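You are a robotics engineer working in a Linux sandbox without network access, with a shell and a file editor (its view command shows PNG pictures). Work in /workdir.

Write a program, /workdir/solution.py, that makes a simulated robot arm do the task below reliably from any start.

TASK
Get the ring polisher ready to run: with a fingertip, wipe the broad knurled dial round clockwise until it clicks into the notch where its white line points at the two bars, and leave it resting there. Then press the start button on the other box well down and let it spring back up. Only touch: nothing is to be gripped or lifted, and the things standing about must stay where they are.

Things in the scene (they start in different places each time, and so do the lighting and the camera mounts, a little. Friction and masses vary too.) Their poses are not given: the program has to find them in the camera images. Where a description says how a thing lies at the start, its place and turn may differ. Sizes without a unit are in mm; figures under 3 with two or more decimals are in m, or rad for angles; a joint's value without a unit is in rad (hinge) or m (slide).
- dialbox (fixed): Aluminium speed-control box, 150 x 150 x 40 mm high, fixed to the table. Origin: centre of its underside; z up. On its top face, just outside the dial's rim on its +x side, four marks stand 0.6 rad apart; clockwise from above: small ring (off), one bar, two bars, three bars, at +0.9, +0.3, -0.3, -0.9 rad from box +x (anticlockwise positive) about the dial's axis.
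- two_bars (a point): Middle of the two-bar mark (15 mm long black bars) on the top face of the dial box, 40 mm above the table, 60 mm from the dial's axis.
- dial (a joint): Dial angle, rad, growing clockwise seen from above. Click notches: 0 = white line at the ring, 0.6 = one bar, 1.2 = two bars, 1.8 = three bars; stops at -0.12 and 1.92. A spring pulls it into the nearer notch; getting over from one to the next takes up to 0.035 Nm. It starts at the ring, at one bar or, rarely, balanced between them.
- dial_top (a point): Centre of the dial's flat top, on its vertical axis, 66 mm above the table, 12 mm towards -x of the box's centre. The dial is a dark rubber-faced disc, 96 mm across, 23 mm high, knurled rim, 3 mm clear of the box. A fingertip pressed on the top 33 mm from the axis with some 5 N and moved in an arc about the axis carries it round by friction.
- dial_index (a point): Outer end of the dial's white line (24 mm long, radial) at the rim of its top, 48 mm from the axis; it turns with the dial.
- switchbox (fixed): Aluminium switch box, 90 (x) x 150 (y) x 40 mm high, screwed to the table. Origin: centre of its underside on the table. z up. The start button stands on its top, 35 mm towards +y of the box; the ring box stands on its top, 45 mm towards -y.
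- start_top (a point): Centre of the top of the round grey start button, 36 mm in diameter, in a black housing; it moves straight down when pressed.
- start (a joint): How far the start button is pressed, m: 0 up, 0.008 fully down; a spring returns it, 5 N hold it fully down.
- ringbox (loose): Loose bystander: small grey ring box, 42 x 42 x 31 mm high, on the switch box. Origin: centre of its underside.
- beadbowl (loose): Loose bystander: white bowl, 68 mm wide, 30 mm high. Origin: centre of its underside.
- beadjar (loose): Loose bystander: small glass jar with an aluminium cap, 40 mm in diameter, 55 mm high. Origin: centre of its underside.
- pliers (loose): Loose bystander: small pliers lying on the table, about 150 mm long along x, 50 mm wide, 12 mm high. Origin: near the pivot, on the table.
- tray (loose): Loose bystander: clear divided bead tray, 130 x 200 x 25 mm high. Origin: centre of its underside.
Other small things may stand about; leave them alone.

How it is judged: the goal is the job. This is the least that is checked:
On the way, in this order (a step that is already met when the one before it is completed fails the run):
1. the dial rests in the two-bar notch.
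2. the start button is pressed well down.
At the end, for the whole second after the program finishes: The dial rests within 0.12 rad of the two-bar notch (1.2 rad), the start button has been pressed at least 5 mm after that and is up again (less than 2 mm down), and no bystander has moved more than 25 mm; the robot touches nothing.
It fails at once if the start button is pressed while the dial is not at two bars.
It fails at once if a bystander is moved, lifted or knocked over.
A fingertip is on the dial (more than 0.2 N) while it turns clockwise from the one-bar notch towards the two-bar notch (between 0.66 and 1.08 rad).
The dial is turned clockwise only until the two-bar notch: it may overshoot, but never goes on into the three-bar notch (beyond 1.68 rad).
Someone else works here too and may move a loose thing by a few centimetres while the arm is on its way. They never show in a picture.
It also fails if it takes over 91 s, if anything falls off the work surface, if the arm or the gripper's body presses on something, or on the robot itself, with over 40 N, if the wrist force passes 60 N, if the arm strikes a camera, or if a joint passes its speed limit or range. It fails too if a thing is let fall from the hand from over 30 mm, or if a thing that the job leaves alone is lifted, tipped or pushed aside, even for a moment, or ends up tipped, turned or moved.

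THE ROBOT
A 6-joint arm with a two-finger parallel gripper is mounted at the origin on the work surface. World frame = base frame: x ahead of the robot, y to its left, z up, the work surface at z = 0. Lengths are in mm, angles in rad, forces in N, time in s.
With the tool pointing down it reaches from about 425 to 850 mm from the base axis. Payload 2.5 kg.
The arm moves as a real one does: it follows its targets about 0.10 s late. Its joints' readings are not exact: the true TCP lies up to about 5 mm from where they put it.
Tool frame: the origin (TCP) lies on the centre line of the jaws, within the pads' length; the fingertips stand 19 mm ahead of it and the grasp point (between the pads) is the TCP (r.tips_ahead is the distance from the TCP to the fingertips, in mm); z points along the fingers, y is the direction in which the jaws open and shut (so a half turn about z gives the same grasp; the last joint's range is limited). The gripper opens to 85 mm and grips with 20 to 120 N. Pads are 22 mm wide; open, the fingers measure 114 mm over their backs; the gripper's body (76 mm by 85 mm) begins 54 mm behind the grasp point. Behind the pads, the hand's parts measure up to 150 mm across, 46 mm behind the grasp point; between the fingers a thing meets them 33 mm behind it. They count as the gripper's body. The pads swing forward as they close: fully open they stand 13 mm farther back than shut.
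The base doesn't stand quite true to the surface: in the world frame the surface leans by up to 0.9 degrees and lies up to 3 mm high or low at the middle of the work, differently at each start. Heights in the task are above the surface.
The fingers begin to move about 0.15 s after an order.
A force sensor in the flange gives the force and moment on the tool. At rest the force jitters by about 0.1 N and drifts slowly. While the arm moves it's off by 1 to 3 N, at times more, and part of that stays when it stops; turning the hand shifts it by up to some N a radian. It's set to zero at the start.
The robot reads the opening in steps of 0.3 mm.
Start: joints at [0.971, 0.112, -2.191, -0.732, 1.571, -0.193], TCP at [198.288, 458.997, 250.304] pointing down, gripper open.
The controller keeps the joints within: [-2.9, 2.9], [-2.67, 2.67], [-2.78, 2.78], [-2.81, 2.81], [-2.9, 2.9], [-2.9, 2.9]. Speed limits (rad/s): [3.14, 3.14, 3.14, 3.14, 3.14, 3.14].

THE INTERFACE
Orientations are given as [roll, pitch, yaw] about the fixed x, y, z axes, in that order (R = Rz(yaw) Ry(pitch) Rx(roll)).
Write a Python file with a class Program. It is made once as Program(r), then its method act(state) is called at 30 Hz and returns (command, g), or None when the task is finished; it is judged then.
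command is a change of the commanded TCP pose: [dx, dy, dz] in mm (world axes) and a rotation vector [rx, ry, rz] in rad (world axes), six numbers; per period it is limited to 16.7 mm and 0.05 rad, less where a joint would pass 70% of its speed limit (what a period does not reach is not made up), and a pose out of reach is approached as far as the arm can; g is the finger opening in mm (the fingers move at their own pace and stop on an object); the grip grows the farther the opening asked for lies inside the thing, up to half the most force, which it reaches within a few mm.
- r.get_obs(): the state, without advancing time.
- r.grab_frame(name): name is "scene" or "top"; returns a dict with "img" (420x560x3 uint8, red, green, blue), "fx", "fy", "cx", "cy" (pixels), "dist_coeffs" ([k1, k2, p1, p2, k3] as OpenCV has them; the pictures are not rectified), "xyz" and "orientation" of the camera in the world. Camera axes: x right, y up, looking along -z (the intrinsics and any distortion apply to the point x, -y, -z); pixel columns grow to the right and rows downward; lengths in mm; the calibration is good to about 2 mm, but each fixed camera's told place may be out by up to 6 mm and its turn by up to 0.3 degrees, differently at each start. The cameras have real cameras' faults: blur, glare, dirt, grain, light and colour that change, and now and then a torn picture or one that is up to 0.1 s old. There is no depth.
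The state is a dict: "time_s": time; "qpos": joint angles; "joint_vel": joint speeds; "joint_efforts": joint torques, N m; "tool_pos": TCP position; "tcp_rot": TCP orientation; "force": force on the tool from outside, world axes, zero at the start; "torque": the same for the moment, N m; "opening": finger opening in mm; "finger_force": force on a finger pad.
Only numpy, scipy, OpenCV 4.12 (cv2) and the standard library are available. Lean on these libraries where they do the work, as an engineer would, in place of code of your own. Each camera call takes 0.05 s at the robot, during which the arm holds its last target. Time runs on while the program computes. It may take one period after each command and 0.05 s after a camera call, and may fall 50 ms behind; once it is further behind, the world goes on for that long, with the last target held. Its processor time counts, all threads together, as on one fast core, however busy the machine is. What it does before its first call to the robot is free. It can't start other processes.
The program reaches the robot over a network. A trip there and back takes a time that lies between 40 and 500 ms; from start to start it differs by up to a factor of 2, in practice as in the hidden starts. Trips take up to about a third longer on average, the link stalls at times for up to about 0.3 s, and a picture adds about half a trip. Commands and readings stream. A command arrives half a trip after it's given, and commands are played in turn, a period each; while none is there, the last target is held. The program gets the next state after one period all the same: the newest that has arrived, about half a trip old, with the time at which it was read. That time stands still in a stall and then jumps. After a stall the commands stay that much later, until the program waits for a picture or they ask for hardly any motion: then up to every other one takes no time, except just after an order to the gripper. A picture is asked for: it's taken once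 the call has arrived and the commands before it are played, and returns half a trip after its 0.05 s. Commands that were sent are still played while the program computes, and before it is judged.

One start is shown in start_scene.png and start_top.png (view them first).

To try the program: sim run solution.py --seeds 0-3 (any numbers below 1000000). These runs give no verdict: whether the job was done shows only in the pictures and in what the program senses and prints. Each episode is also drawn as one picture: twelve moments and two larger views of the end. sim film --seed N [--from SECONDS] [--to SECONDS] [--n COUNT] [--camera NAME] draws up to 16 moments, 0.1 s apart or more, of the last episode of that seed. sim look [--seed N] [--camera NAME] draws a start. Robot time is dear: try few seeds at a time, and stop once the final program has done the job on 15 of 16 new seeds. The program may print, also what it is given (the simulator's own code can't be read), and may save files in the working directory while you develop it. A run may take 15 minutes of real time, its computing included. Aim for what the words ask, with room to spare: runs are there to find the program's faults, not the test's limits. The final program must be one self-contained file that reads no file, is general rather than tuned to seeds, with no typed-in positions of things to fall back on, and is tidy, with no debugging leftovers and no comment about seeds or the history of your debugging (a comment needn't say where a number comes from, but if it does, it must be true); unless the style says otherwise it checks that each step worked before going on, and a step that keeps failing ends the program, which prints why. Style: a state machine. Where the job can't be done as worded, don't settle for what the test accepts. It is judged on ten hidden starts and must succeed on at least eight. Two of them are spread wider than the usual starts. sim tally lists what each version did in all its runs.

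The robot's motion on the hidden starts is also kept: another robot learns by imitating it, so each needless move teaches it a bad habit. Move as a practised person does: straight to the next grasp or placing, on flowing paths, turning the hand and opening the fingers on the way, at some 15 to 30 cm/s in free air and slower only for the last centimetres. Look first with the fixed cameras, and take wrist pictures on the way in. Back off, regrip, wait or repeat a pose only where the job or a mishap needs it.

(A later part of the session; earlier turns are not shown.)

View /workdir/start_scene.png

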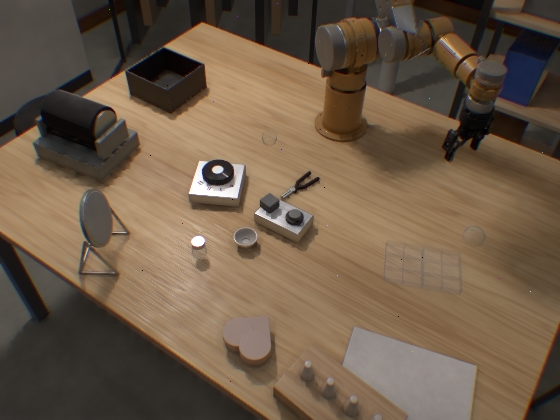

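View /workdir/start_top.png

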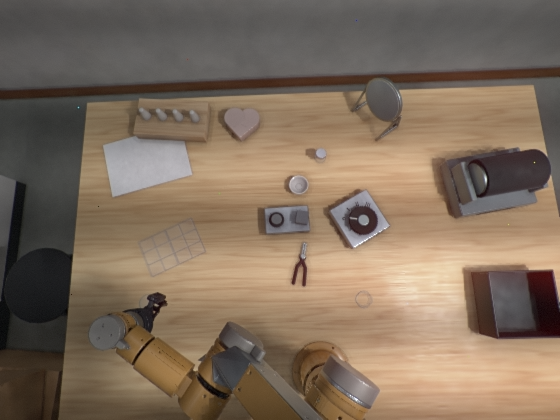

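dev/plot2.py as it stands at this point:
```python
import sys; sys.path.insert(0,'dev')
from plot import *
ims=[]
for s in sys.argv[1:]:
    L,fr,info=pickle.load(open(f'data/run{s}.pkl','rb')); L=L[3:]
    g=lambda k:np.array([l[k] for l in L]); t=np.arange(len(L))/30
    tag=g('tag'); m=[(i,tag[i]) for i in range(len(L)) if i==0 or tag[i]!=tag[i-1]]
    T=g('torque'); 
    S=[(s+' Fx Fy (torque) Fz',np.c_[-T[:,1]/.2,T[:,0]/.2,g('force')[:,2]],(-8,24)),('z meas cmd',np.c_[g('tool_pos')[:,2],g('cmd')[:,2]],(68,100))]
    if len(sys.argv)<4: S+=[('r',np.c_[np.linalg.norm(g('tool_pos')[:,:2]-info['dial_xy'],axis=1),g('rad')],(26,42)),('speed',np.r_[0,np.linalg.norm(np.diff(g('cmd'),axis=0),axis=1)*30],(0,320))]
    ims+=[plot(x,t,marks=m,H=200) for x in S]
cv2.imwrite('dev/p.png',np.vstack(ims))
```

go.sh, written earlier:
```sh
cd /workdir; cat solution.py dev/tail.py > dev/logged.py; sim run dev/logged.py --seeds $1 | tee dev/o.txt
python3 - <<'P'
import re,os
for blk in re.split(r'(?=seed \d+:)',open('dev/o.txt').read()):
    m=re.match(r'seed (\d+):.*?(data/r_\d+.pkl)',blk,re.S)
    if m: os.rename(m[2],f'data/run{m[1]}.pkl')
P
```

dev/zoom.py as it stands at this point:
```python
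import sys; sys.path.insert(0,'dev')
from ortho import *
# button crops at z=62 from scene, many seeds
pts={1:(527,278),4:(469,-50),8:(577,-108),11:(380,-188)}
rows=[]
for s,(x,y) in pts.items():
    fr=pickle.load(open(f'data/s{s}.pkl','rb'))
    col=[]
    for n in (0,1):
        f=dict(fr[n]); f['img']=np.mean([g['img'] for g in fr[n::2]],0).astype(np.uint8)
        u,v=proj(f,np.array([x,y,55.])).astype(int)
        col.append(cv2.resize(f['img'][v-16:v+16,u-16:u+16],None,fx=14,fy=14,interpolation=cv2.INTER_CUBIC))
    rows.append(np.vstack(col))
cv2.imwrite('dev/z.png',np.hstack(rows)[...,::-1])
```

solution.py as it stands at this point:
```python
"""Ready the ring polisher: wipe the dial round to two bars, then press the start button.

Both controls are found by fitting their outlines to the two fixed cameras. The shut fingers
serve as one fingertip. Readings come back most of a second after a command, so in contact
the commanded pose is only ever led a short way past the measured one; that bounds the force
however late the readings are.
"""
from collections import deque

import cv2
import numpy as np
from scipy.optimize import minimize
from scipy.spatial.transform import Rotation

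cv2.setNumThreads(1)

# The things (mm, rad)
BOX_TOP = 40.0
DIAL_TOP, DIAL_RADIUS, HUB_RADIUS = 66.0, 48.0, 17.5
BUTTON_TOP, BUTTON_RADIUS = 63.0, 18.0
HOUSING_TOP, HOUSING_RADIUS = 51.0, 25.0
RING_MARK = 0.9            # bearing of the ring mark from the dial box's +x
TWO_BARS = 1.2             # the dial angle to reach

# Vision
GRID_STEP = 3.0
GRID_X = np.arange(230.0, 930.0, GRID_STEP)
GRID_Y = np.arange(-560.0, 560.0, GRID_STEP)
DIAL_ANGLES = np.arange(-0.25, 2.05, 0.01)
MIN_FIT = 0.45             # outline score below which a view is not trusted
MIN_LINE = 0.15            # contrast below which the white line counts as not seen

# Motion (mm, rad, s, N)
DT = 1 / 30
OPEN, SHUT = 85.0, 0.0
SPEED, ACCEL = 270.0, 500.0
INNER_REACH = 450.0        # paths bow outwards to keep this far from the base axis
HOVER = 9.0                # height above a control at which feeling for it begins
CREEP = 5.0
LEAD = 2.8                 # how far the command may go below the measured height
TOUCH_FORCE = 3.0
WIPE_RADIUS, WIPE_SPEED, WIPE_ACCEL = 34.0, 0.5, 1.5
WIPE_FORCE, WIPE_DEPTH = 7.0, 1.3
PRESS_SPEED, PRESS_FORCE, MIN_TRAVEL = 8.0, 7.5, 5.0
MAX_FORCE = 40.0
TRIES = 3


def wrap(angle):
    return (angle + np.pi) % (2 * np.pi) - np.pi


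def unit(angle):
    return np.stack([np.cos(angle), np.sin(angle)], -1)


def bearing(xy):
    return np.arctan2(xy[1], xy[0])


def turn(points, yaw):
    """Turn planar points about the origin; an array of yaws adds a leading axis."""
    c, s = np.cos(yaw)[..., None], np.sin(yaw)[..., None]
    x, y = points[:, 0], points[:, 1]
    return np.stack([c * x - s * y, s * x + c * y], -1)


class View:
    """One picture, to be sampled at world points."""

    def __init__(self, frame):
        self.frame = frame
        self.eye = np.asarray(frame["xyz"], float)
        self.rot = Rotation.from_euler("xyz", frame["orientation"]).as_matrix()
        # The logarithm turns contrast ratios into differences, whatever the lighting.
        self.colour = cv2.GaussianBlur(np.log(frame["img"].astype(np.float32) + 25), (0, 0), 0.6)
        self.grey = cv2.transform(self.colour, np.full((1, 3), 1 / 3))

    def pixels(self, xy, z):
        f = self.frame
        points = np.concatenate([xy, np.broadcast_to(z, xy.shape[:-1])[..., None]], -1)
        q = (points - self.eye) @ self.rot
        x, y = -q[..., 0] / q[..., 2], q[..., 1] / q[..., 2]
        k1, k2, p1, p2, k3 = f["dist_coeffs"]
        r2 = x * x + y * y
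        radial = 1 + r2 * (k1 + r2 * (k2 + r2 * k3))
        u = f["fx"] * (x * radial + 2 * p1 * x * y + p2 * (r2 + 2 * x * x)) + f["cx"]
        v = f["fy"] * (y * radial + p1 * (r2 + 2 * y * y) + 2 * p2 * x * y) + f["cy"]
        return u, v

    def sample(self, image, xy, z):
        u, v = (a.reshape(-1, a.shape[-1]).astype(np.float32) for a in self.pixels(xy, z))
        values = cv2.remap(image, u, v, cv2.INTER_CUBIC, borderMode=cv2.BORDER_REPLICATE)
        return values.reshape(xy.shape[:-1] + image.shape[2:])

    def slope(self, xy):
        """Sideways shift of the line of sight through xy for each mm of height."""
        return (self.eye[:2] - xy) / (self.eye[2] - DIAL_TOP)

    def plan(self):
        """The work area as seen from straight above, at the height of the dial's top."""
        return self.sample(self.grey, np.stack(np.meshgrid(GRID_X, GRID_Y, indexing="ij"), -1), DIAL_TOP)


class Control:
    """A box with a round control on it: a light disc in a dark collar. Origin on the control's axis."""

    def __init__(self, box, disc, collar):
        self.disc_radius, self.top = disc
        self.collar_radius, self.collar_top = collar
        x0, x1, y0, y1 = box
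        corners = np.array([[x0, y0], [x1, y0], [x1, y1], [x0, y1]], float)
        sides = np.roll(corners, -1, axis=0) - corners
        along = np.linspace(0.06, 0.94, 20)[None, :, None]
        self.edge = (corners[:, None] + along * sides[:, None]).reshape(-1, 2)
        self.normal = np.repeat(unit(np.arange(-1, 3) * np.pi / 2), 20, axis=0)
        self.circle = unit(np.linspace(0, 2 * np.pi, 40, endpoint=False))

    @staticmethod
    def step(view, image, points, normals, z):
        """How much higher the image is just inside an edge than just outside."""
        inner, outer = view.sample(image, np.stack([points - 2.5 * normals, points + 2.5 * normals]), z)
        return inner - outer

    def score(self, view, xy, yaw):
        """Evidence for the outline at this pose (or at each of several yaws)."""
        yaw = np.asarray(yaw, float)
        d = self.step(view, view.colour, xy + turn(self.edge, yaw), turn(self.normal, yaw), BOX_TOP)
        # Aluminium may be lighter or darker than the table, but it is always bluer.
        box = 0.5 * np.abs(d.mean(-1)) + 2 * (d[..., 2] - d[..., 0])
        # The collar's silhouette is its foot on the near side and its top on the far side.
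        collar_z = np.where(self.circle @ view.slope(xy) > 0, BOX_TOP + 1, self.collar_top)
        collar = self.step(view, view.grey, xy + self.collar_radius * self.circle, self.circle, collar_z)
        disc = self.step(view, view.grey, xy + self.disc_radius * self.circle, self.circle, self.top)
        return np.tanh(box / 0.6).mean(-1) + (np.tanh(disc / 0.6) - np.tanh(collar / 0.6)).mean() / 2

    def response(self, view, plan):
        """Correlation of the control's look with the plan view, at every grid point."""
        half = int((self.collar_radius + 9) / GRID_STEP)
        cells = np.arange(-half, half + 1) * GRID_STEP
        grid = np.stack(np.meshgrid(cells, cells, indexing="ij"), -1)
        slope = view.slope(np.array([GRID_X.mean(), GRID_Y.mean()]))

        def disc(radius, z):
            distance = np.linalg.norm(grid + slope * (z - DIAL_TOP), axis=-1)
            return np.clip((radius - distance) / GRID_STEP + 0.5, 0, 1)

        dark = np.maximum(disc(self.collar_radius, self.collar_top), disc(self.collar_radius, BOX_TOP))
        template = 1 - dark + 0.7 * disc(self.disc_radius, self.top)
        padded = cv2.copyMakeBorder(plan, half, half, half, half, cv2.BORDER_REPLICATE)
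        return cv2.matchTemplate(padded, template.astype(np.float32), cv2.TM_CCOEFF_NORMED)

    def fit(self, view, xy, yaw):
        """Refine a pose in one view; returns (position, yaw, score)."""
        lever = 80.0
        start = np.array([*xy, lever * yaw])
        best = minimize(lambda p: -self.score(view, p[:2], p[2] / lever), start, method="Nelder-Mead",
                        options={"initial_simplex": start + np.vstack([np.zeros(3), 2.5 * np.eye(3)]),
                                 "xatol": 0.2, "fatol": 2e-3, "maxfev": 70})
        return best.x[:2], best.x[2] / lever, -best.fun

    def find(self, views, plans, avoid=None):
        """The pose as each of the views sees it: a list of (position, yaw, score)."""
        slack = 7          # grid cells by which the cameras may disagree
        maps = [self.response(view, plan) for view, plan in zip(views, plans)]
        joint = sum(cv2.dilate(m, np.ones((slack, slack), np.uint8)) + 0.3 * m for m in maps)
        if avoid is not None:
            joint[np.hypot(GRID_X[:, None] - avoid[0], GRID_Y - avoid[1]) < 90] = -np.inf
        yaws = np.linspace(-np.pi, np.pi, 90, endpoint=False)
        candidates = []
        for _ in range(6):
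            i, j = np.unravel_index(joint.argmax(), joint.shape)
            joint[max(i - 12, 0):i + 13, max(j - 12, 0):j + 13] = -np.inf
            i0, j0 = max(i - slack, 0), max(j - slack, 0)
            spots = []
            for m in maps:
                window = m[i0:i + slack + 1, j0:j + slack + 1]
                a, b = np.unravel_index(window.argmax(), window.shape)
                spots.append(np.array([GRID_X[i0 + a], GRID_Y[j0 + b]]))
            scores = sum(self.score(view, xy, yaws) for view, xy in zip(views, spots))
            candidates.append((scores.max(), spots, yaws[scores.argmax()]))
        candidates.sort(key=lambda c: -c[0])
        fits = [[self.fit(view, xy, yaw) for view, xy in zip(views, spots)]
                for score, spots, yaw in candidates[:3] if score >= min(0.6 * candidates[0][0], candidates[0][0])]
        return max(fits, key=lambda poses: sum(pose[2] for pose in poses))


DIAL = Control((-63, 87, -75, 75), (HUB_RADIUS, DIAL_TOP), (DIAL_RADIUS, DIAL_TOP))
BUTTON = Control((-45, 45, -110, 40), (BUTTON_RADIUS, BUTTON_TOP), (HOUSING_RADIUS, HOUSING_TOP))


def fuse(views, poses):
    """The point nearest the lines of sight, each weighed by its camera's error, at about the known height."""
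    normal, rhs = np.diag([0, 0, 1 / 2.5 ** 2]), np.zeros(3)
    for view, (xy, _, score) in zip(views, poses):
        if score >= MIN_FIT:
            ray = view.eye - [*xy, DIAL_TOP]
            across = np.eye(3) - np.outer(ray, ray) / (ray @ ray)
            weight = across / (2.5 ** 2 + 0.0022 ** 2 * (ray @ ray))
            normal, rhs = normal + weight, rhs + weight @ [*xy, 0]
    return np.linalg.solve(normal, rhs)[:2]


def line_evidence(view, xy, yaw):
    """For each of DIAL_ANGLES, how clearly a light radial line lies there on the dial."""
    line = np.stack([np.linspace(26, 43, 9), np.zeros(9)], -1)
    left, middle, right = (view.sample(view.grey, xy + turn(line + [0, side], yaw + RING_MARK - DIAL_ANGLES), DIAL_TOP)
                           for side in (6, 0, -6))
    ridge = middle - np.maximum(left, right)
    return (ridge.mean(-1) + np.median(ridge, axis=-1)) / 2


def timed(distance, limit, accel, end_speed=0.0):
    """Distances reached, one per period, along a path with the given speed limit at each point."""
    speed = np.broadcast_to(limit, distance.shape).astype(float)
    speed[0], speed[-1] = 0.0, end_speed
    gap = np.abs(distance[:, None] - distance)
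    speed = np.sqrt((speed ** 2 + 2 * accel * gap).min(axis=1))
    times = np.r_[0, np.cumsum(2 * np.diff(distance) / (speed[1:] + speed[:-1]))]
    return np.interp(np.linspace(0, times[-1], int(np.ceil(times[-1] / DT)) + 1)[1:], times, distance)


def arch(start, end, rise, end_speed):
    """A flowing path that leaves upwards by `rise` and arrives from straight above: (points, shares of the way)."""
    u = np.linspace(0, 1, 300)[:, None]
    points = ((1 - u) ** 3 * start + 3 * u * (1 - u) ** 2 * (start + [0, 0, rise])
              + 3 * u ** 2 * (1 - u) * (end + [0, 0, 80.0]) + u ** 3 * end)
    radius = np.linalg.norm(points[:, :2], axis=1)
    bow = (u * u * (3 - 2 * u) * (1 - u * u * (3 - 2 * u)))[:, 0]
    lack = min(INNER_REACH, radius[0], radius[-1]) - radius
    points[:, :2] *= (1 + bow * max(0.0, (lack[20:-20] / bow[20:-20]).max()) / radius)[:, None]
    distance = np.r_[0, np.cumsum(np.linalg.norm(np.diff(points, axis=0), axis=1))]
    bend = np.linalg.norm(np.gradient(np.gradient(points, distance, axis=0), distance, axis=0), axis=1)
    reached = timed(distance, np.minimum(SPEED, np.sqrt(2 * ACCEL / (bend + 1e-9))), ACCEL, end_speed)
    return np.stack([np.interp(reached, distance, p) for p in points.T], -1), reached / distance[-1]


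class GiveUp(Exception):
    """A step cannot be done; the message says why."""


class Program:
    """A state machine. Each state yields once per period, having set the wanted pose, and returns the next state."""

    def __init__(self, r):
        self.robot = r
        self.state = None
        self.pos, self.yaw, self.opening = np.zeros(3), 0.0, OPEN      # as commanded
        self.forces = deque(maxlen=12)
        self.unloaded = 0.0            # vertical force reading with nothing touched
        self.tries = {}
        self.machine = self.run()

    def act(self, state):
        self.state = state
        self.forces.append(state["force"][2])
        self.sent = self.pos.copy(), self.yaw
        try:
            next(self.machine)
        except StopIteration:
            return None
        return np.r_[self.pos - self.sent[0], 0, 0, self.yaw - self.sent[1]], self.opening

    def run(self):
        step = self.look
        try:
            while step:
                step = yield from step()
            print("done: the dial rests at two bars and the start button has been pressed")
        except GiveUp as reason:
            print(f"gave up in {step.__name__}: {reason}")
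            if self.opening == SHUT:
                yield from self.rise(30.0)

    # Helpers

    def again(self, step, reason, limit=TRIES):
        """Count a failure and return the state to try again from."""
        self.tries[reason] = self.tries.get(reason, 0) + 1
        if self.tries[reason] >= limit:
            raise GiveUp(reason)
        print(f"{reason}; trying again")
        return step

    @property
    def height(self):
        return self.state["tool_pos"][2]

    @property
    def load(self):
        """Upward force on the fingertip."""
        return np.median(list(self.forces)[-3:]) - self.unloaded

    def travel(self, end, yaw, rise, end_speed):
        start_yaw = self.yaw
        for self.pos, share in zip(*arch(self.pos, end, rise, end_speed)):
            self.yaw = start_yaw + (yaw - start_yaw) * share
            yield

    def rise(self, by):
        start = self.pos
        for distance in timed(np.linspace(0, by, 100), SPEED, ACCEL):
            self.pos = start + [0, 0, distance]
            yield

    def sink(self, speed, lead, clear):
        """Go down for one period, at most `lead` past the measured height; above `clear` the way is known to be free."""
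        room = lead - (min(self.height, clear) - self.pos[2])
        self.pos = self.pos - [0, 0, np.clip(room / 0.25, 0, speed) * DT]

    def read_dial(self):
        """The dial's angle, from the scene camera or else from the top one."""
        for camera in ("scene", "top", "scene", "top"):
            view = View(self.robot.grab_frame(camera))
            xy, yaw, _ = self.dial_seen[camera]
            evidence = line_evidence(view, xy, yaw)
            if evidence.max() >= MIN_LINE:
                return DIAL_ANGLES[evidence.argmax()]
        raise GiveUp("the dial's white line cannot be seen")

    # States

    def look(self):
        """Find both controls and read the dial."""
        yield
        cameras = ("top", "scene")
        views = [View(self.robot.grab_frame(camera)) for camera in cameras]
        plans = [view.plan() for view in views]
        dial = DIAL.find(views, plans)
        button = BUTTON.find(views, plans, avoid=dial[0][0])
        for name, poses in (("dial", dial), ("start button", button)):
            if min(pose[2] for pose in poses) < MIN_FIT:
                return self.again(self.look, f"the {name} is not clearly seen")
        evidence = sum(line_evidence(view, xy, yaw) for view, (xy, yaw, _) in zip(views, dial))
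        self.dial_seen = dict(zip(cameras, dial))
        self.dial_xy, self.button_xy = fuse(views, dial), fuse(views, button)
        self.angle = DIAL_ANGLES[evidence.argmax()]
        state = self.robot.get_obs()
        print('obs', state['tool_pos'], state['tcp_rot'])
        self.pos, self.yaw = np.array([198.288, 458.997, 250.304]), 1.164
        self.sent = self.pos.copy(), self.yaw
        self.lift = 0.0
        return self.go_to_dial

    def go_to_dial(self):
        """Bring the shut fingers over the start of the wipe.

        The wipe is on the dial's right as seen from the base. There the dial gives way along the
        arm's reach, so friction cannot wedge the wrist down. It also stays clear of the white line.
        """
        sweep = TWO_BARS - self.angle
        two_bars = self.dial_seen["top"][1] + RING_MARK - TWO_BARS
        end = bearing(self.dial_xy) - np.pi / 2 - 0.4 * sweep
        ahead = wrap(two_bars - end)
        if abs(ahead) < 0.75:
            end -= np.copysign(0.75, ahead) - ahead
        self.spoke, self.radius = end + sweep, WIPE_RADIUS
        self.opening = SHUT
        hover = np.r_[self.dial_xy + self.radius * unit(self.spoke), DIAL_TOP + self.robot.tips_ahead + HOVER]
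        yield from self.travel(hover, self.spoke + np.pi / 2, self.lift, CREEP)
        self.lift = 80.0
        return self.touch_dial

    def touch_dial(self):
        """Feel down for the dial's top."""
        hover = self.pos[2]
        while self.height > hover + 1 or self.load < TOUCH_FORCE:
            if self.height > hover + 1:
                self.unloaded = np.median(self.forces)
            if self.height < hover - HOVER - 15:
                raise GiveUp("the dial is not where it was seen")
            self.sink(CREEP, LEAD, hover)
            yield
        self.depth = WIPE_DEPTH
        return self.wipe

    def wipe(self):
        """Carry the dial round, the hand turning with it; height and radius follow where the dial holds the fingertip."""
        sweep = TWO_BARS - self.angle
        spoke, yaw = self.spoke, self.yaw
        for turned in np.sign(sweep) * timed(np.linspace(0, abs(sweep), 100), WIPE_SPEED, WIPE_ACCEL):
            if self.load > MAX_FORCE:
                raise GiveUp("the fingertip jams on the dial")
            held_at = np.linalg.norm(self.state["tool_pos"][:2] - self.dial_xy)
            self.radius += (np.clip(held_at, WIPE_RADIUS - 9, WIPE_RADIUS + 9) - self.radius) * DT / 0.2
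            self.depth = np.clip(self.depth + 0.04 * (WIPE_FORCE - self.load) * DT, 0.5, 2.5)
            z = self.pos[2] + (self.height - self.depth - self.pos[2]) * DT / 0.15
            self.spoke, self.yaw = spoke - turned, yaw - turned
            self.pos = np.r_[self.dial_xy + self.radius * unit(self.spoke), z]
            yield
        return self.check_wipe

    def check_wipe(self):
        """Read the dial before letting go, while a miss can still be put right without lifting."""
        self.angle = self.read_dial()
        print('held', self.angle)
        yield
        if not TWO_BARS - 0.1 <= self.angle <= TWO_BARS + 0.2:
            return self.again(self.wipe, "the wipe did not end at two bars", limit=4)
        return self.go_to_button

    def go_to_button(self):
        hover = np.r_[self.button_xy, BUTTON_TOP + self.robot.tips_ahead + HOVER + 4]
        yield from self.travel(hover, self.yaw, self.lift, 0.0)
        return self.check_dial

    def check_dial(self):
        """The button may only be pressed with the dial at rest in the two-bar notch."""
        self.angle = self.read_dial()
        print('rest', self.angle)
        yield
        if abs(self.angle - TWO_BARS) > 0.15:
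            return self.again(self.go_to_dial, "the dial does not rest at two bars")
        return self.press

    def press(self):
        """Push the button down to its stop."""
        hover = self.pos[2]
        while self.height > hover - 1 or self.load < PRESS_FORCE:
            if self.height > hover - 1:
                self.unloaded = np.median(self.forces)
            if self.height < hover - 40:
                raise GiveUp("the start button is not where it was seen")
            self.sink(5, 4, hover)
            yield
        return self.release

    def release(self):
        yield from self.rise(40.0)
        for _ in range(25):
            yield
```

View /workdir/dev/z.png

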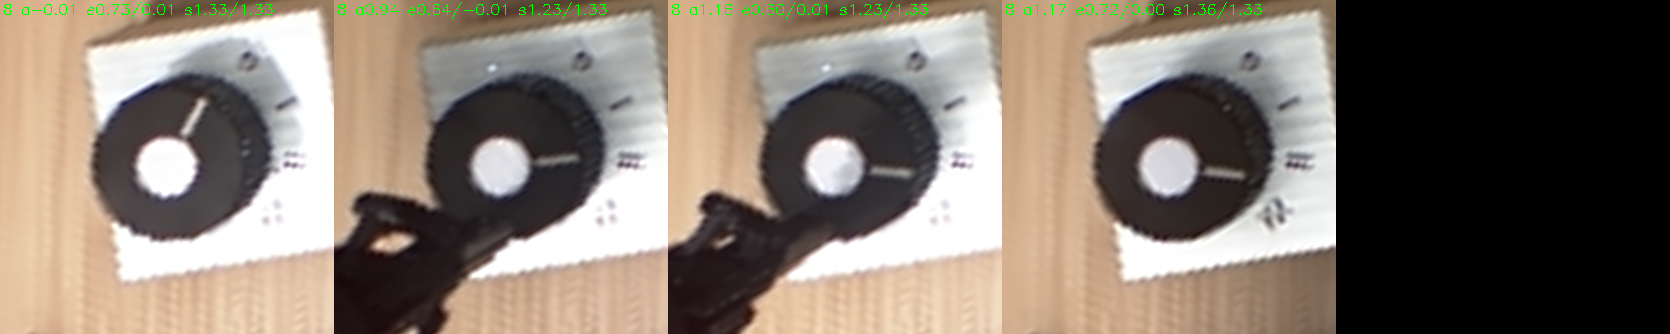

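```bash
cd /workdir; python3 - <<'E'
s=open('solution.py').read()
s=s.replace("BUTTON_TOP, BUTTON_RADIUS = 63.0, 18.0","BUTTON_TOP, BUTTON_RADIUS, BUTTON_TRAVEL = 64.0, 18.0, 8.0")
a=s.index("# Motion (mm"); b=s.index("def wrap")
s=s[:a]+'''# Motion (mm, rad, s, N)
DT = 1 / 30
START_POS, START_YAW = (198.288, 458.997, 250.304), 1.164      # the arm's commanded pose at the start
OPEN, SHUT = 85.0, 0.0
SPEED, ACCEL = 270.0, 500.0
ARCH = 80.0                # length of the vertical tangents at a path's ends
INNER_REACH = 450.0        # paths bow outwards to keep this far from the base axis
HOVER = 9.0                # height above a control at which feeling for it begins
DIAL_CREEP, DIAL_LEAD, DIAL_TOUCH = 5.0, 2.8, 3.0
WIPE_RADIUS, WIPE_SPEED, WIPE_ACCEL = 34.0, 0.5, 1.5
WIPE_FORCE, WIPE_DEPTH = 6.5, 1.3
BUTTON_CREEP, BUTTON_LEAD, BUTTON_TOUCH = 9.0, 7.0, 0.9
STOP_FORCE, STOP_LEAD = 6.0, 1.2       # the button's spring gives 5 N at most; more is its stop
MAX_FORCE = 35.0
TRIES = 3


'''+s[b:]
s=s.replace("(end + [0, 0, 80.0])","(end + [0, 0, ARCH])")
s=s.replace("""    bow = (u * u * (3 - 2 * u) * (1 - u * u * (3 - 2 * u)))[:, 0]
""","""    across = (u * u * (3 - 2 * u))[:, 0]
    bow = across * (1 - across)
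""")
a=s.index("class Program:")
s=s[:a]+'''class Program:
    """A state machine. Each state yields once per period, having set the wanted pose, and returns the next state."""

    def __init__(self, r):
        self.robot = r
        self.state = None
        self.pos, self.yaw, self.opening = np.array(START_POS), START_YAW, OPEN        # as commanded
        self.forces = deque(maxlen=12)
        self.unloaded = 0.0            # vertical force reading with nothing touched
        self.failures = Counter()
        self.machine = self.run()

    def act(self, state):
        self.state = state
        self.forces.append(state["force"][2])
        pos, yaw = self.pos, self.yaw
        try:
            next(self.machine)
        except StopIteration:
            return None
        return np.r_[self.pos - pos, 0, 0, self.yaw - yaw], self.opening

    def run(self):
        step = self.look
        try:
            while step:
                step = yield from step()
            print("done: the dial rests at two bars and the start button has been pressed")
        except GiveUp as reason:
            print(f"gave up in {step.__name__}: {reason}")
            if self.opening == SHUT:
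                yield from self.rise(30.0)

    # Helpers

    def again(self, step, reason):
        """Count a failure and return the state to try again from."""
        self.failures[reason] += 1
        if self.failures[reason] > TRIES:
            raise GiveUp(reason)
        print(f"{reason}; trying again")
        return step

    @property
    def height(self):
        return self.state["tool_pos"][2]

    @property
    def load(self):
        """Upward force on the fingertip."""
        return np.median(list(self.forces)[-3:]) - self.unloaded

    def travel(self, xy, top, yaw, end_speed):
        """Move the shut fingertips to just above `top` at xy, turning the hand on the way."""
        end = np.r_[xy, top + self.robot.tips_ahead + HOVER]
        rise = max(0.0, ARCH - max(0.0, self.pos[2] - end[2]))
        start_yaw, self.opening = self.yaw, SHUT
        for self.pos, share in zip(*arch(self.pos, end, rise, end_speed)):
            self.yaw = start_yaw + (yaw - start_yaw) * share
            yield

    def rise(self, by, gently=0.0):
        """Go straight up, slowly for the first `gently` mm."""
        start, way = self.pos, np.linspace(0, by, 200)
        for distance in timed(way, np.where(way < gently, 25.0, SPEED), ACCEL):
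            self.pos = start + [0, 0, distance]
            yield

    def sink(self, speed, floor):
        """Go down for one period, easing off towards the floor."""
        self.pos = self.pos - [0, 0, np.clip((self.pos[2] - floor) / 0.2, 0, speed) * DT]

    def read_dial(self, cameras):
        """The dial's angle from the first of these cameras that shows it, else None."""
        for camera in cameras:
            if camera in self.dial_seen:
                view = View(self.robot.grab_frame(camera))
                xy, yaw, score = self.dial_seen[camera]
                evidence = line_evidence(view, xy, yaw)
                if evidence.max() >= MIN_LINE and DIAL.score(view, xy, yaw) > 0.4 * score:
                    return DIAL_ANGLES[evidence.argmax()]
        return None

    # States

    def look(self):
        """Find both controls and read the dial. One camera will do if both cannot be made to agree."""
        cameras = ("top", "scene")
        views = [View(self.robot.grab_frame(camera)) for camera in cameras]
        plans = [view.plan() for view in views]
        dial = DIAL.find(views, plans)
        self.dial_xy = fuse(views, dial)
        button = BUTTON.find(views, plans, avoid=self.dial_xy)
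        self.button_xy = fuse(views, button)
        yield
        for name, poses in (("dial", dial), ("start button", button)):
            unclear = f"the {name} is not clearly seen"
            if max(pose[2] for pose in poses) < GOOD_FIT or not (agree(poses) or self.failures[unclear]):
                return self.again(self.look, unclear)
        self.dial_seen = {camera: pose for camera, pose, ok in zip(cameras, dial, trusted(dial)) if ok}
        evidence = sum(line_evidence(view, *self.dial_seen[camera][:2])
                       for camera, view in zip(cameras, views) if camera in self.dial_seen)
        self.angle = DIAL_ANGLES[evidence.argmax()]
        if evidence.max() < MIN_LINE or self.angle > ONE_BAR + 0.2:
            return self.again(self.look, "the dial's white line is not seen at the ring or at one bar")
        return self.go_to_dial

    def go_to_dial(self):
        """Bring the fingertip over the start of the wipe.

        The wipe is on the dial's right as seen from the base. There the dial gives way along the
        arm's reach, so friction cannot wedge the wrist down. It also keeps off the white line.
        """
        sweep = TWO_BARS - self.angle
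        line = bearing(sum(unit(yaw) for _, yaw, _ in self.dial_seen.values())) + RING_MARK - TWO_BARS
        end = bearing(self.dial_xy) - np.pi / 2 - 0.4 * sweep
        gap = wrap(line - end)
        if abs(gap) < 0.75:
            end -= np.copysign(0.75, gap) - gap
        self.spoke, self.radius = end + sweep, WIPE_RADIUS
        yield from self.travel(self.dial_xy + self.radius * unit(self.spoke), DIAL_TOP,
                               self.spoke + np.pi / 2, DIAL_CREEP)
        return self.touch_dial

    def touch_dial(self):
        """Feel down for the dial's top."""
        hover, arrived = self.pos[2], False
        for _ in range(int(12 / DT)):
            if not arrived:
                self.unloaded = np.median(self.forces)
                off = self.state["tool_pos"] - self.pos
                arrived = np.hypot(off[0], off[1]) < 5 and self.height < hover + 5
            elif self.load > DIAL_TOUCH:
                self.depth = WIPE_DEPTH
                return self.wipe
            if self.height < hover - HOVER - 14:
                break
            self.sink(DIAL_CREEP, (min(self.height, hover) if arrived else hover) - DIAL_LEAD)
            yield
        raise GiveUp("the dial is not felt where it was seen")

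    def wipe(self):
        """Carry the dial round, the hand turning with it. Height and radius follow where the dial holds the fingertip."""
        sweep = TWO_BARS - self.angle
        spoke, yaw = self.spoke, self.yaw
        for turned in np.sign(sweep) * timed(np.linspace(0, abs(sweep), 100), WIPE_SPEED, WIPE_ACCEL):
            if self.load > MAX_FORCE:
                return self.again(self.let_go, "the fingertip jams on the dial")
            held_at = np.linalg.norm(self.state["tool_pos"][:2] - self.dial_xy)
            self.radius += (np.clip(held_at, WIPE_RADIUS - 9, WIPE_RADIUS + 9) - self.radius) * DT / 0.2
            self.depth = np.clip(self.depth + 0.04 * (WIPE_FORCE - self.load) * DT, 0.6, 2.5)
            z = self.pos[2] + (self.height - self.depth - self.pos[2]) * DT / 0.15
            self.spoke, self.yaw = spoke - turned, yaw - turned
            self.pos = np.r_[self.dial_xy + self.radius * unit(self.spoke), z]
            yield
        return self.check_wipe

    def check_wipe(self):
        """Read the dial before letting go, while a miss can still be put right without lifting."""
        before, angle = self.angle, self.read_dial(("scene", "scene"))
        print('held', before, angle)
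        yield
        if angle is None or TWO_BARS - 0.1 <= angle <= TWO_BARS + 0.2:
            return self.go_to_button
        self.angle = angle
        if TWO_BARS - angle > 0.5 and angle - before < 0.25:
            return self.again(self.let_go, "the fingertip slips on the dial")
        return self.again(self.wipe, "the wipe did not end at two bars")

    def let_go(self):
        """Lift off and see which notch the dial settles in."""
        yield from self.rise(30.0)
        return self.check_dial

    def go_to_button(self):
        yield from self.travel(self.button_xy, BUTTON_TOP + 3, self.yaw, 0.0)
        return self.check_dial

    def check_dial(self):
        """The button may only be pressed with the dial at rest in the two-bar notch."""
        angle = self.read_dial(("scene", "top"))
        print('rest', angle)
        yield
        if angle is None:
            return self.again(self.check_dial, "the dial's white line cannot be seen")
        if angle > TWO_BARS + 0.45:
            raise GiveUp("the dial has gone on to three bars")
        if abs(angle - TWO_BARS) > 0.15:
            self.angle = angle
            return self.again(self.go_to_dial, "the dial does not rest at two bars")
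        return self.press if np.linalg.norm(self.pos[:2] - self.button_xy) < 1 else self.go_to_button

    def press(self):
        """Push the button to its stop, which lies its travel below where it is first felt."""
        hover = self.touch = self.pos[2]
        self.forces.clear()
        for _ in range(int(12 / DT)):
            self.sink(BUTTON_CREEP, min(self.height - STOP_LEAD, max(self.height - BUTTON_LEAD,
                                                                     self.touch - BUTTON_TRAVEL - 0.5)))
            yield
            if self.height > hover - 1 and len(self.forces) and self.pos[2] > hover - BUTTON_LEAD + 2:
                self.unloaded = np.median(self.forces)
            if self.load < BUTTON_TOUCH:
                self.touch = self.height
            if self.load > STOP_FORCE:
                return self.release
            if self.height < hover - HOVER - 28:
                break
        raise GiveUp("the start button is not felt where it was seen")

    def release(self):
        """Let the button up, checking that it had gone well down and that it follows the fingertip."""
        bottom, following = self.height, []
        for _ in chain(self.rise(self.touch + 40 - self.pos[2], gently=BUTTON_TRAVEL), range(int(2 / DT))):
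            if bottom + 0.5 < self.height < bottom + BUTTON_TRAVEL - 1:
                following.append(self.load)
            yield
            if self.height > self.touch + 10 and self.pos[2] > self.touch + 39.9:
                break
        print('travel', self.touch - bottom, self.touch, np.round(following, 1))
        if self.touch - bottom < 0.7 * BUTTON_TRAVEL:
            return self.again(self.go_to_button, "the start button did not go well down")
        if following and np.median(following) < 0.5:
            return self.again(self.go_to_button, "the start button did not spring back")
        return None
'''
s=s.replace("from collections import deque","from collections import Counter, deque\nfrom itertools import chain")
s=s.replace("TWO_BARS = 1.2             # the dial angle to reach","ONE_BAR, TWO_BARS = 0.6, 1.2       # dial angles")
s=s.replace("MIN_FIT = 0.45             # outline score below which a view is not trusted","MIN_FIT, GOOD_FIT = 0.4, 0.55      # outline scores: for a view to count, and to be enough on its own")
a=s.index("def fuse"); b=s.index("def line_evidence")
s=s[:a]+'''def agree(poses):
    """Whether both views show the outline, and at the same pose to within their calibration."""
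    (xy_a, yaw_a, score_a), (xy_b, yaw_b, score_b) = poses
    return min(score_a, score_b) >= MIN_FIT and np.linalg.norm(xy_a - xy_b) < 30 and abs(wrap(yaw_a - yaw_b)) < 0.1


def trusted(poses):
    """Which views to go by: both if they agree, else the clearer."""
    return [agree(poses) or pose[2] == max(p[2] for p in poses) for pose in poses]


def fuse(views, poses):
    """The point nearest the lines of sight, each weighed by its camera's error, at about the known height."""
    normal, rhs = np.diag([0, 0, 1 / 2.5 ** 2]), np.zeros(3)
    for view, (xy, _, _) in compress(zip(views, poses), trusted(poses)):
        ray = view.eye - [*xy, DIAL_TOP]
        across = np.eye(3) - np.outer(ray, ray) / (ray @ ray)
        weight = across / (2.5 ** 2 + 0.0022 ** 2 * (ray @ ray))
        normal, rhs = normal + weight, rhs + weight @ [*xy, 0]
    return np.linalg.solve(normal, rhs)[:2]


'''+s[b:]
s=s.replace("import chain","import chain, compress")
s=s.replace("{camera: pose for camera, pose, ok in zip(cameras, dial, trusted(dial)) if ok}","dict(compress(zip(cameras, dial), trusted(dial)))")
open('solution.py','w').write(s)
E
bash dev/go.sh 0,1,7,11; python3 dev/plot2.py 0 1 7 11
```

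View /workdir/dev/p.png

```text
seed 0: ran (16.82 s)
  peaks (forces smoothed over 0.04 s; joint_speed as a share of its limit): {'wrist_N': 19.17, 'joint_speed': 0.18}
  printed:
    held 0.02000000000000024 1.1500000000000012
    rest 1.2400000000000013
    travel 7.9121783753452775 85.40338752815025 [4.5 4.3 4.1 3.8 2.9 2.7 1.9]
    done: the dial rests at two bars and the start button has been pressed
    data/r_276828.pkl
seed 1: ran (17.4 s)
  peaks (forces smoothed over 0.04 s; joint_speed as a share of its limit): {'wrist_N': 29.99, 'joint_speed': 0.19}
  printed:
    held 0.6200000000000008 1.1600000000000013
    rest 1.2400000000000013
    travel 6.5793218001705185 83.36043662337396 [3.7 3.7 3.7 3.1 2.8 2.  1.7]
    done: the dial rests at two bars and the start button has been pressed
    data/r_273100.pkl
seed 7: ran (17.16 s)
  peaks (forces smoothed over 0.04 s; joint_speed as a share of its limit): {'wrist_N': 14.68, 'joint_speed': 0.19}
  printed:
    held 0.36000000000000054 1.1800000000000013
    rest 1.2700000000000014
    travel 8.065431824034519 88.3981917168832 [4.3 4.3 3.5 3.1 2.9 2.9 2.6 2.2 2. ]
    done: the dial rests at two bars and the start button has been pressed
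    data/r_248888.pkl
seed 11: ran (20.61 s)
  peaks (forces smoothed over 0.04 s; joint_speed as a share of its limit): {'wrist_N': 16.73, 'joint_speed': 0.2}
  printed:
    held -0.009999999999999787 1.0800000000000012
    the wipe did not end at two bars; trying again
    held 1.0800000000000012 1.1700000000000013
    rest 1.1900000000000013
    travel 7.995478005724806 82.69293474097927 [3.4 3.3 3.4 3.4 3.4 3.4 3.4 3.4]
    done: the dial rests at two bars and the start button has been pressed
    data/r_258919.pkl
seed 0 drawn, picture: /workdir/pics/film_23_0.png
seed 1 drawn, picture: /workdir/pics/film_23_1.png
seed 7 drawn, picture: /workdir/pics/film_23_7.png
seed 11 drawn, picture: /workdir/pics/film_23_11.png
4 run
```

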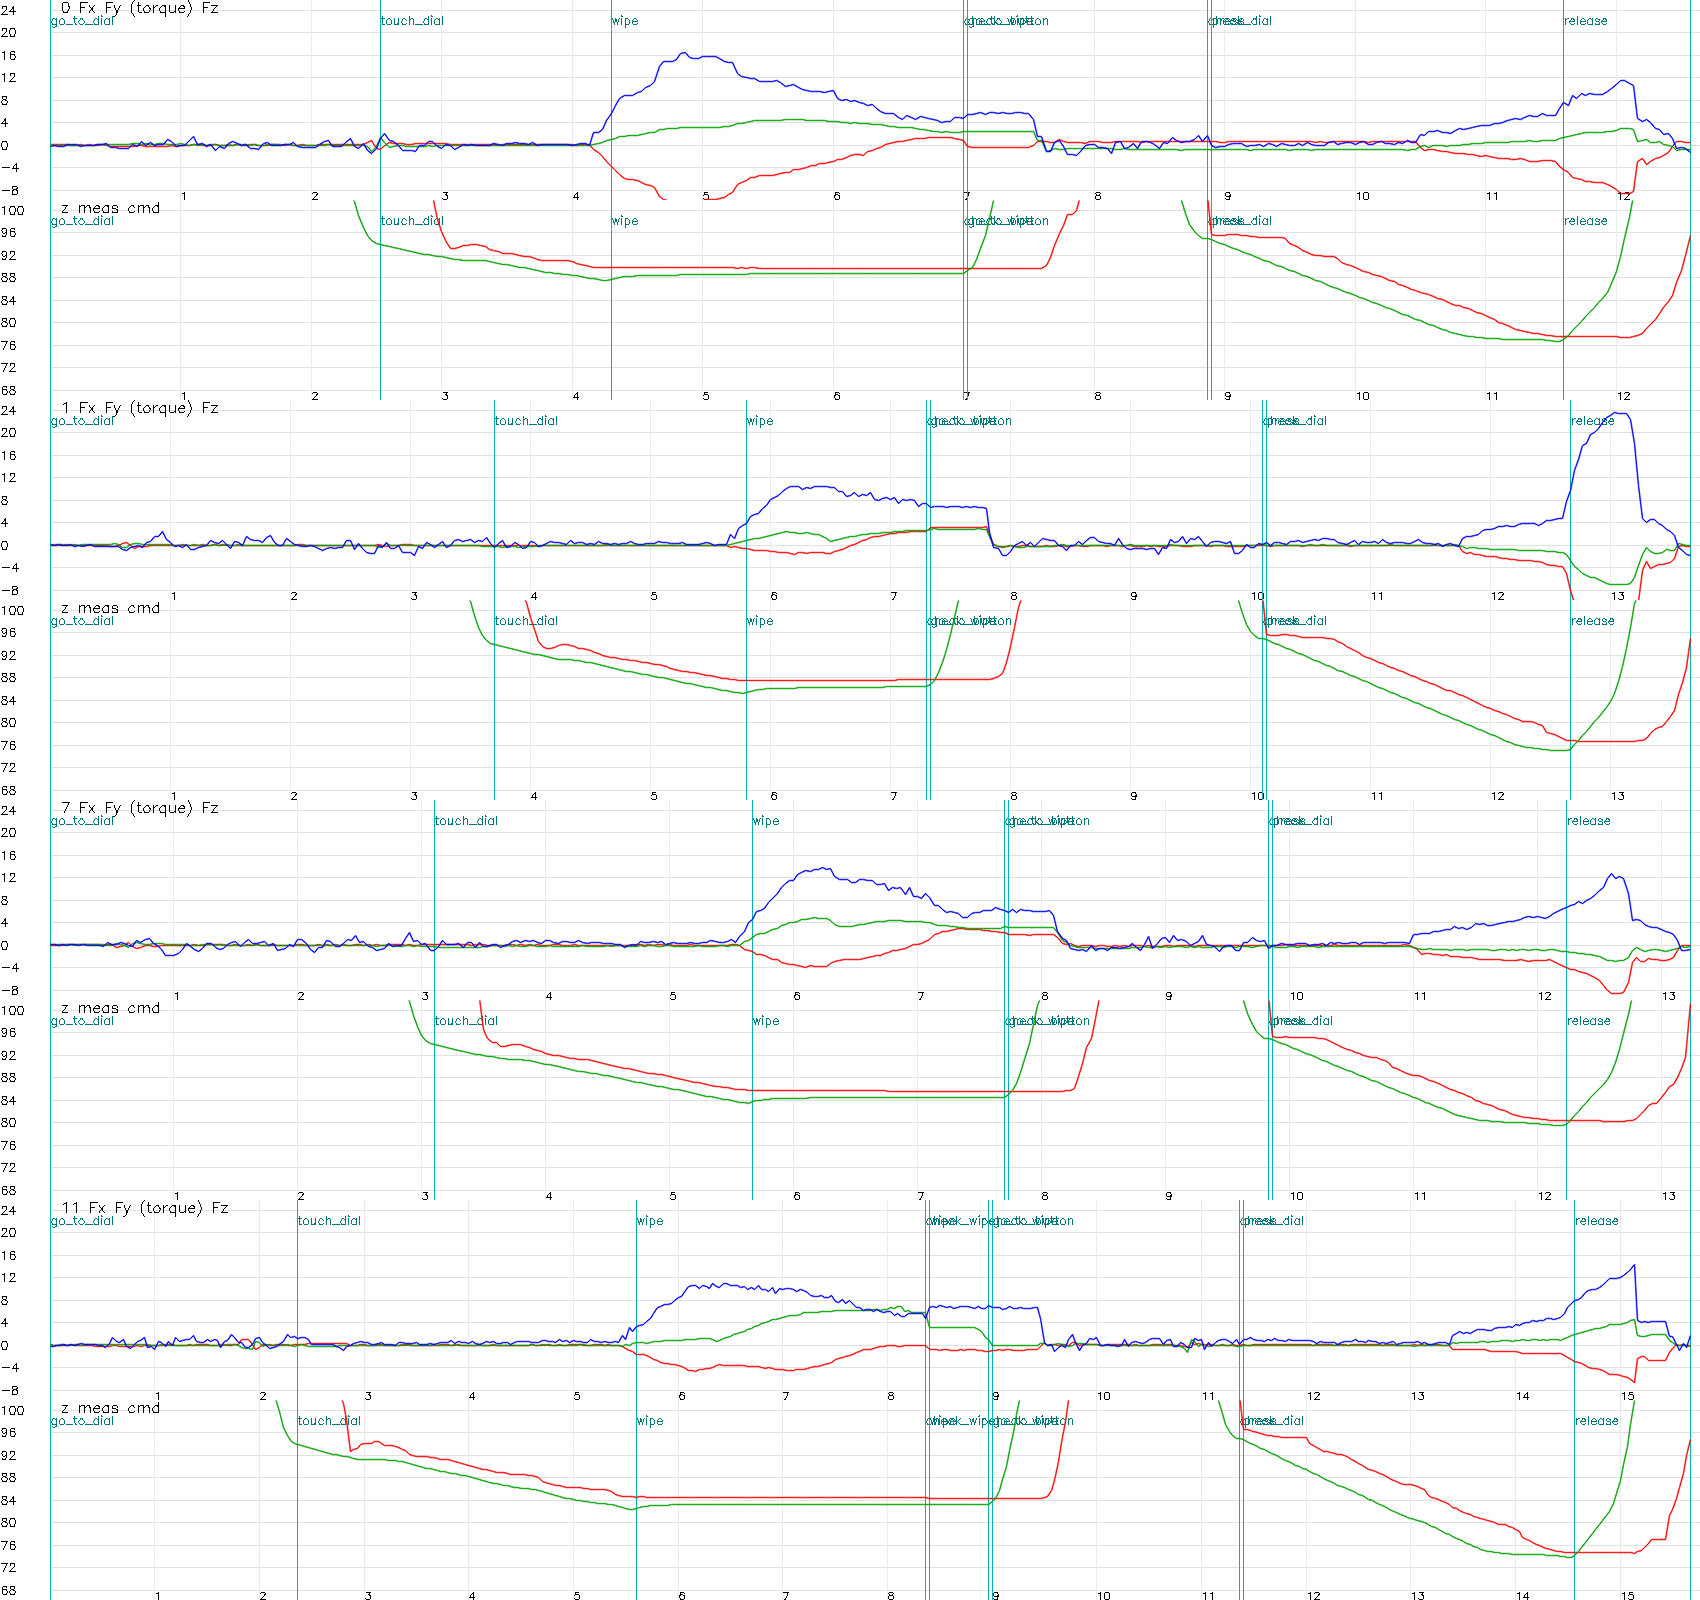

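```bash
cd /workdir; python3 - <<'E'
s=open('solution.py').read()
def rep(a,b):
    global s
    assert s.count(a)==1,a
    s=s.replace(a,b)
rep("HOVER = 9.0                #","HOVER = 11.0               #")
a=s.index("DIAL_CREEP, DIAL_LEAD"); b=s.index("MAX_FORCE =")
s=s[:a]+'''DIAL_CREEP, BUTTON_CREEP = 5.0, 9.0
DIAL_LEAD, BUTTON_LEAD, STOP_LEAD = 2.6, 7.0, 1.2      # how far the command may go below the measured height
TOUCH_FORCE, WIPE_FORCE = 3.0, 6.0
WIPE_RADIUS, WIPE_SPEED, WIPE_ACCEL = 34.0, 0.5, 1.5
WIPE_DEPTH = 1.2           # command below the dial's top at the start of the wipe
TAKE_UP = 0.08             # part of a wipe that only flexes the wrist
STOP_FORCE = 6.0           # more than the button's spring gives: it is on its stop
'''+s[b:]
rep("HOUSING_TOP, HOUSING_RADIUS = 51.0, 25.0\n","BUTTON_PRELOAD, BUTTON_RATE = 1.5, 0.44        # its spring: N, N/mm\nHOUSING_TOP, HOUSING_RADIUS = 51.0, 25.0\n")
rep("self.load > DIAL_TOUCH","self.load > TOUCH_FORCE")
rep("""        sweep = TWO_BARS - self.angle
        spoke, yaw""","""        sweep = TWO_BARS - self.angle
        sweep += np.copysign(TAKE_UP, sweep)
        spoke, yaw""")
rep("TWO_BARS - 0.1 <= angle <= TWO_BARS + 0.2","TWO_BARS - 0.08 <= angle <= TWO_BARS + 0.2")
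rep("abs(angle - TWO_BARS) > 0.15","abs(angle - TWO_BARS) > 0.17")
rep("BUTTON_TOP + 3,","BUTTON_TOP + 2,")
a=s.index("        hover = self.touch = self.pos[2]"); b=s.index("            if self.load > STOP_FORCE")
s=s[:a]+'''        hover = self.touch = self.pos[2]
        self.forces.clear()
        for _ in range(int(12 / DT)):
            stop = self.touch - BUTTON_TRAVEL - 0.5
            self.sink(BUTTON_CREEP, np.clip(stop, self.height - BUTTON_LEAD, self.height - STOP_LEAD))
            yield
            if self.height > hover - 1 and self.pos[2] > hover - BUTTON_LEAD + 1:
                self.unloaded = np.median(self.forces)
            # The top lies no higher than the spring's force, give or take the sensor's error, allows.
            deepest = max(0.0, (self.load + 1.1 - BUTTON_PRELOAD) / BUTTON_RATE)
            self.touch = min(self.touch, self.height + deepest)
'''+s[b:]
open('solution.py','w').write(s)
E
for s in $(seq 24 99); do for c in top scene; do p=$(sim look --seed $s --camera $c | sed 's/picture: //'); mv $p looks/${c}_$s.png; done; done
cat > dev/stress.py <<'E'
import sys,pickle; sys.path.insert(0,'.')
import solution as S, numpy as np, cv2
np.set_printoptions(precision=2,suppress=True,linewidth=200)
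F=[pickle.load(open(f'data/s{s}.pkl','rb'))[:2] for s in range(16)]
nom=[dict(F[0][k],xyz=np.mean([f[k]['xyz'] for f in F],0),orientation=np.mean([f[k]['orientation'] for f in F],0)) for k in (0,1)]
R=[];bad=[]
for s in range(16,100):
    o=[]
    for k,c in enumerate(('top','scene')):
        v=S.View(dict(nom[k],img=cv2.imread(f'looks/{c}_{s}.png')[...,::-1])); p=v.plan()
        d=S.DIAL.find([v],[p])[0]; b=S.BUTTON.find([v],[p],d[0])[0]; e=S.line_evidence(v,*d[:2])
        o.append([*d[0],d[1],d[2],*b[0],b[1],b[2],S.DIAL_ANGLES[e.argmax()],e.max()])
    o=np.array(o); R.append(o); df=o[0]-o[1]
    if np.hypot(*(df[:2]-df[4:6]))>60 or abs(df[2])>.2 or abs(df[6])>.2 or abs(df[8])>.12 or o[:,[3,7]].min()<.55 or o[:,9].min()<.25: print(s,'\n',o); bad.append(s)
R=np.array(R); print(R.min(0),R.max(0),sep='\n'); print(np.sort(R[:,0,8]),np.sort(R[:,1,8]))
E
python3 dev/stress.py
```

```text
16 
 [[ 522.19 -207.06   -0.57    1.3   638.83  167.85   -0.17    1.12    0.59    0.64]
 [ 573.24 -175.83   -0.39    0.55  643.33  203.38   -0.06    0.68    0.71    0.16]]
18 
 [[ 483.34 -243.96   -1.05    1.31  526.75  283.68    0.2     1.18    0.65    0.68]
 [ 523.61 -226.43   -0.9     0.89  491.21  297.89    0.35    0.91    0.71    0.48]]
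20 
 [[ 478.46 -245.91    0.18    1.21  540.19  132.84    0.83    1.23    0.04    0.66]
 [ 415.22 -255.43    0.06    1.11  239.05  551.64    0.74    0.13    0.06    0.38]]
21 
 [[ 486.19  297.81   -0.31    1.48  633.72 -198.55   -0.28    1.06    0.01    0.51]
 [ 515.88  266.1    -0.43    0.67  603.87 -238.79   -0.39    0.47    0.01    0.43]]
29 
 [[ 567.52  184.85   -0.26    1.44  544.38 -307.07   -0.53    1.09    0.6     0.68]
 [ 578.61  230.53   -0.22    0.8   603.68 -239.9    -0.4     0.48    0.57    0.54]]
38 
 [[ 542.05  242.46    0.03    1.29  556.33 -286.34    0.05    1.04    0.59    0.69]
 [ 533.64  264.15    0.08    1.07  241.32  192.53    1.53    0.53    0.58    0.65]]
42 
 [[ 502.28  271.      0.71    1.35  492.44 -152.06    0.45    1.08    0.61    0.6 ]
 [ 495.52  264.21    0.56    1.3   420.01 -161.65    0.31    0.72    0.59    0.84]]
47 
 [[ 444.76  109.51   -0.29    1.25  468.24 -148.11    0.11    1.11    0.6     0.54]
 [ 454.78  100.88   -0.26    1.06  487.73 -147.63    0.13    0.46    0.63    0.82]]
57 
 [[ 573.08  232.89   -0.03    1.27  423.03 -252.75    0.17    1.      0.6     0.72]
 [ 584.58  263.84   -0.05    1.09  441.9  -204.21    0.16    0.38    0.6     0.86]]
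58 
 [[ 558.9  -164.46   -0.13    1.27  459.37  365.79    0.04    1.1     0.33    0.72]
 [ 631.36 -118.76    0.03    1.06  867.65  217.92   -0.83    0.25    0.34    0.73]]
63 
 [[ 520.67 -252.06   -0.3     1.28  669.1   192.31   -0.64    1.16    0.03    0.75]
 [ 466.62 -256.88   -0.43    0.58  242.79  207.73    1.39    0.49    0.04    0.42]]
65 
 [[ 519.53 -133.14   -0.61    1.45  455.47  134.41   -0.61    1.32    0.6     0.83]
 [ 506.42 -113.42   -0.58    1.07  398.47   86.39    2.56    0.58    0.66    0.58]]
73 
 [[ 432.25 -323.84   -0.09    1.36  679.82  168.38   -0.65    1.14    0.62    0.47]
 [ 434.   -291.26   -0.05    0.82  661.14  220.59   -0.59    0.45    0.63    0.51]]
81 
 [[590.16 -88.81   0.04   1.35 495.47 130.59  -0.27   1.29   0.63   0.64]
 [607.17 -48.03   0.11   0.47 508.45 159.3   -0.27   0.33   0.73   0.25]]
82 
 [[ 606.45 -277.32    0.28    0.75  645.22  348.18   -0.39    1.13    0.01    0.2 ]
 [ 649.45 -235.96    0.33    0.86  644.62  361.28   -0.32    1.      0.02    0.78]]
83 
 [[ 572.35  184.93   -0.14    1.31  481.78 -249.97   -0.51    1.16    0.01    0.74]
 [ 548.72  191.05   -0.11    1.07  477.95 -243.71   -0.46    0.52   -0.02    0.55]]
88 
 [[ 575.21 -153.37    0.05    0.82  496.27  281.38   -0.46    0.96    0.03    0.2 ]
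 [ 564.2  -174.36    0.11    0.88  458.02  249.91   -0.41    0.7     0.01    0.67]]
94 
 [[540.59 -85.9   -0.31   1.22 407.19 328.45   0.56   1.14   0.03   0.67]
 [531.13 -60.08  -0.47   0.87 260.02 199.89   1.82   0.24   0.01   0.72]]
95 
 [[ 457.25 -171.72    0.31    1.2   604.93  189.42   -0.15    1.19    0.62    0.71]
 [ 451.47 -168.06    0.21    0.59  618.22  163.52   -0.26    0.51    0.64    0.18]]
97 
 [[ 562.41  226.54    0.87    0.58  519.48 -171.22   -0.13    0.85    0.64    0.36]
 [ 589.64  215.45    0.7     1.11  489.92 -156.4    -0.29    0.67    0.61    0.75]]
[[ 349.18 -328.74   -1.05    0.58  368.9  -307.07   -0.74    0.77    0.      0.2 ]
 [ 343.27 -327.87   -0.9     0.47  239.05 -243.71   -0.83    0.13   -0.06    0.16]]
[[627.95 333.71   1.03   1.48 687.35 365.79   0.83   1.34   0.65   0.83]
 [649.45 345.63   1.07   1.48 867.65 551.64   2.56   1.1    0.73   0.95]]
[0.   0.   0.01 0.01 0.01 0.01 0.01 0.01 0.01 0.01 0.01 0.01 0.01 0.01 0.02 0.02 0.02 0.02 0.02 0.02 0.02 0.02 0.02 0.03 0.03 0.03 0.03 0.03 0.03 0.03 0.04 0.04 0.04 0.04 0.04 0.04 0.05 0.05 0.06
 0.06 0.29 0.33 0.35 0.56 0.57 0.58 0.58 0.58 0.59 0.59 0.59 0.59 0.59 0.59 0.6  0.6  0.6  0.6  0.6  0.6  0.6  0.6  0.61 0.61 0.61 0.61 0.61 0.61 0.61 0.62 0.62 0.62 0.62 0.63 0.63 0.63 0.63 0.63
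 0.63 0.63 0.64 0.64 0.64 0.65] [-0.06 -0.05 -0.04 -0.04 -0.03 -0.03 -0.02 -0.02 -0.02 -0.02 -0.01 -0.01 -0.01 -0.01  0.    0.    0.01  0.01  0.01  0.01  0.01  0.01  0.02  0.03  0.04  0.04  0.04  0.05  0.05  0.06  0.06  0.06  0.06
  0.06  0.06  0.07  0.07  0.08  0.08  0.1   0.29  0.34  0.38  0.54  0.57  0.57  0.57  0.58  0.59  0.59  0.59  0.59  0.6   0.6   0.61  0.61  0.61  0.61  0.61  0.61  0.62  0.62  0.62  0.62  0.63  0.63
  0.63  0.63  0.64  0.64  0.64  0.64  0.65  0.65  0.65  0.65  0.66  0.66  0.68  0.69  0.7   0.71  0.71  0.73]
```

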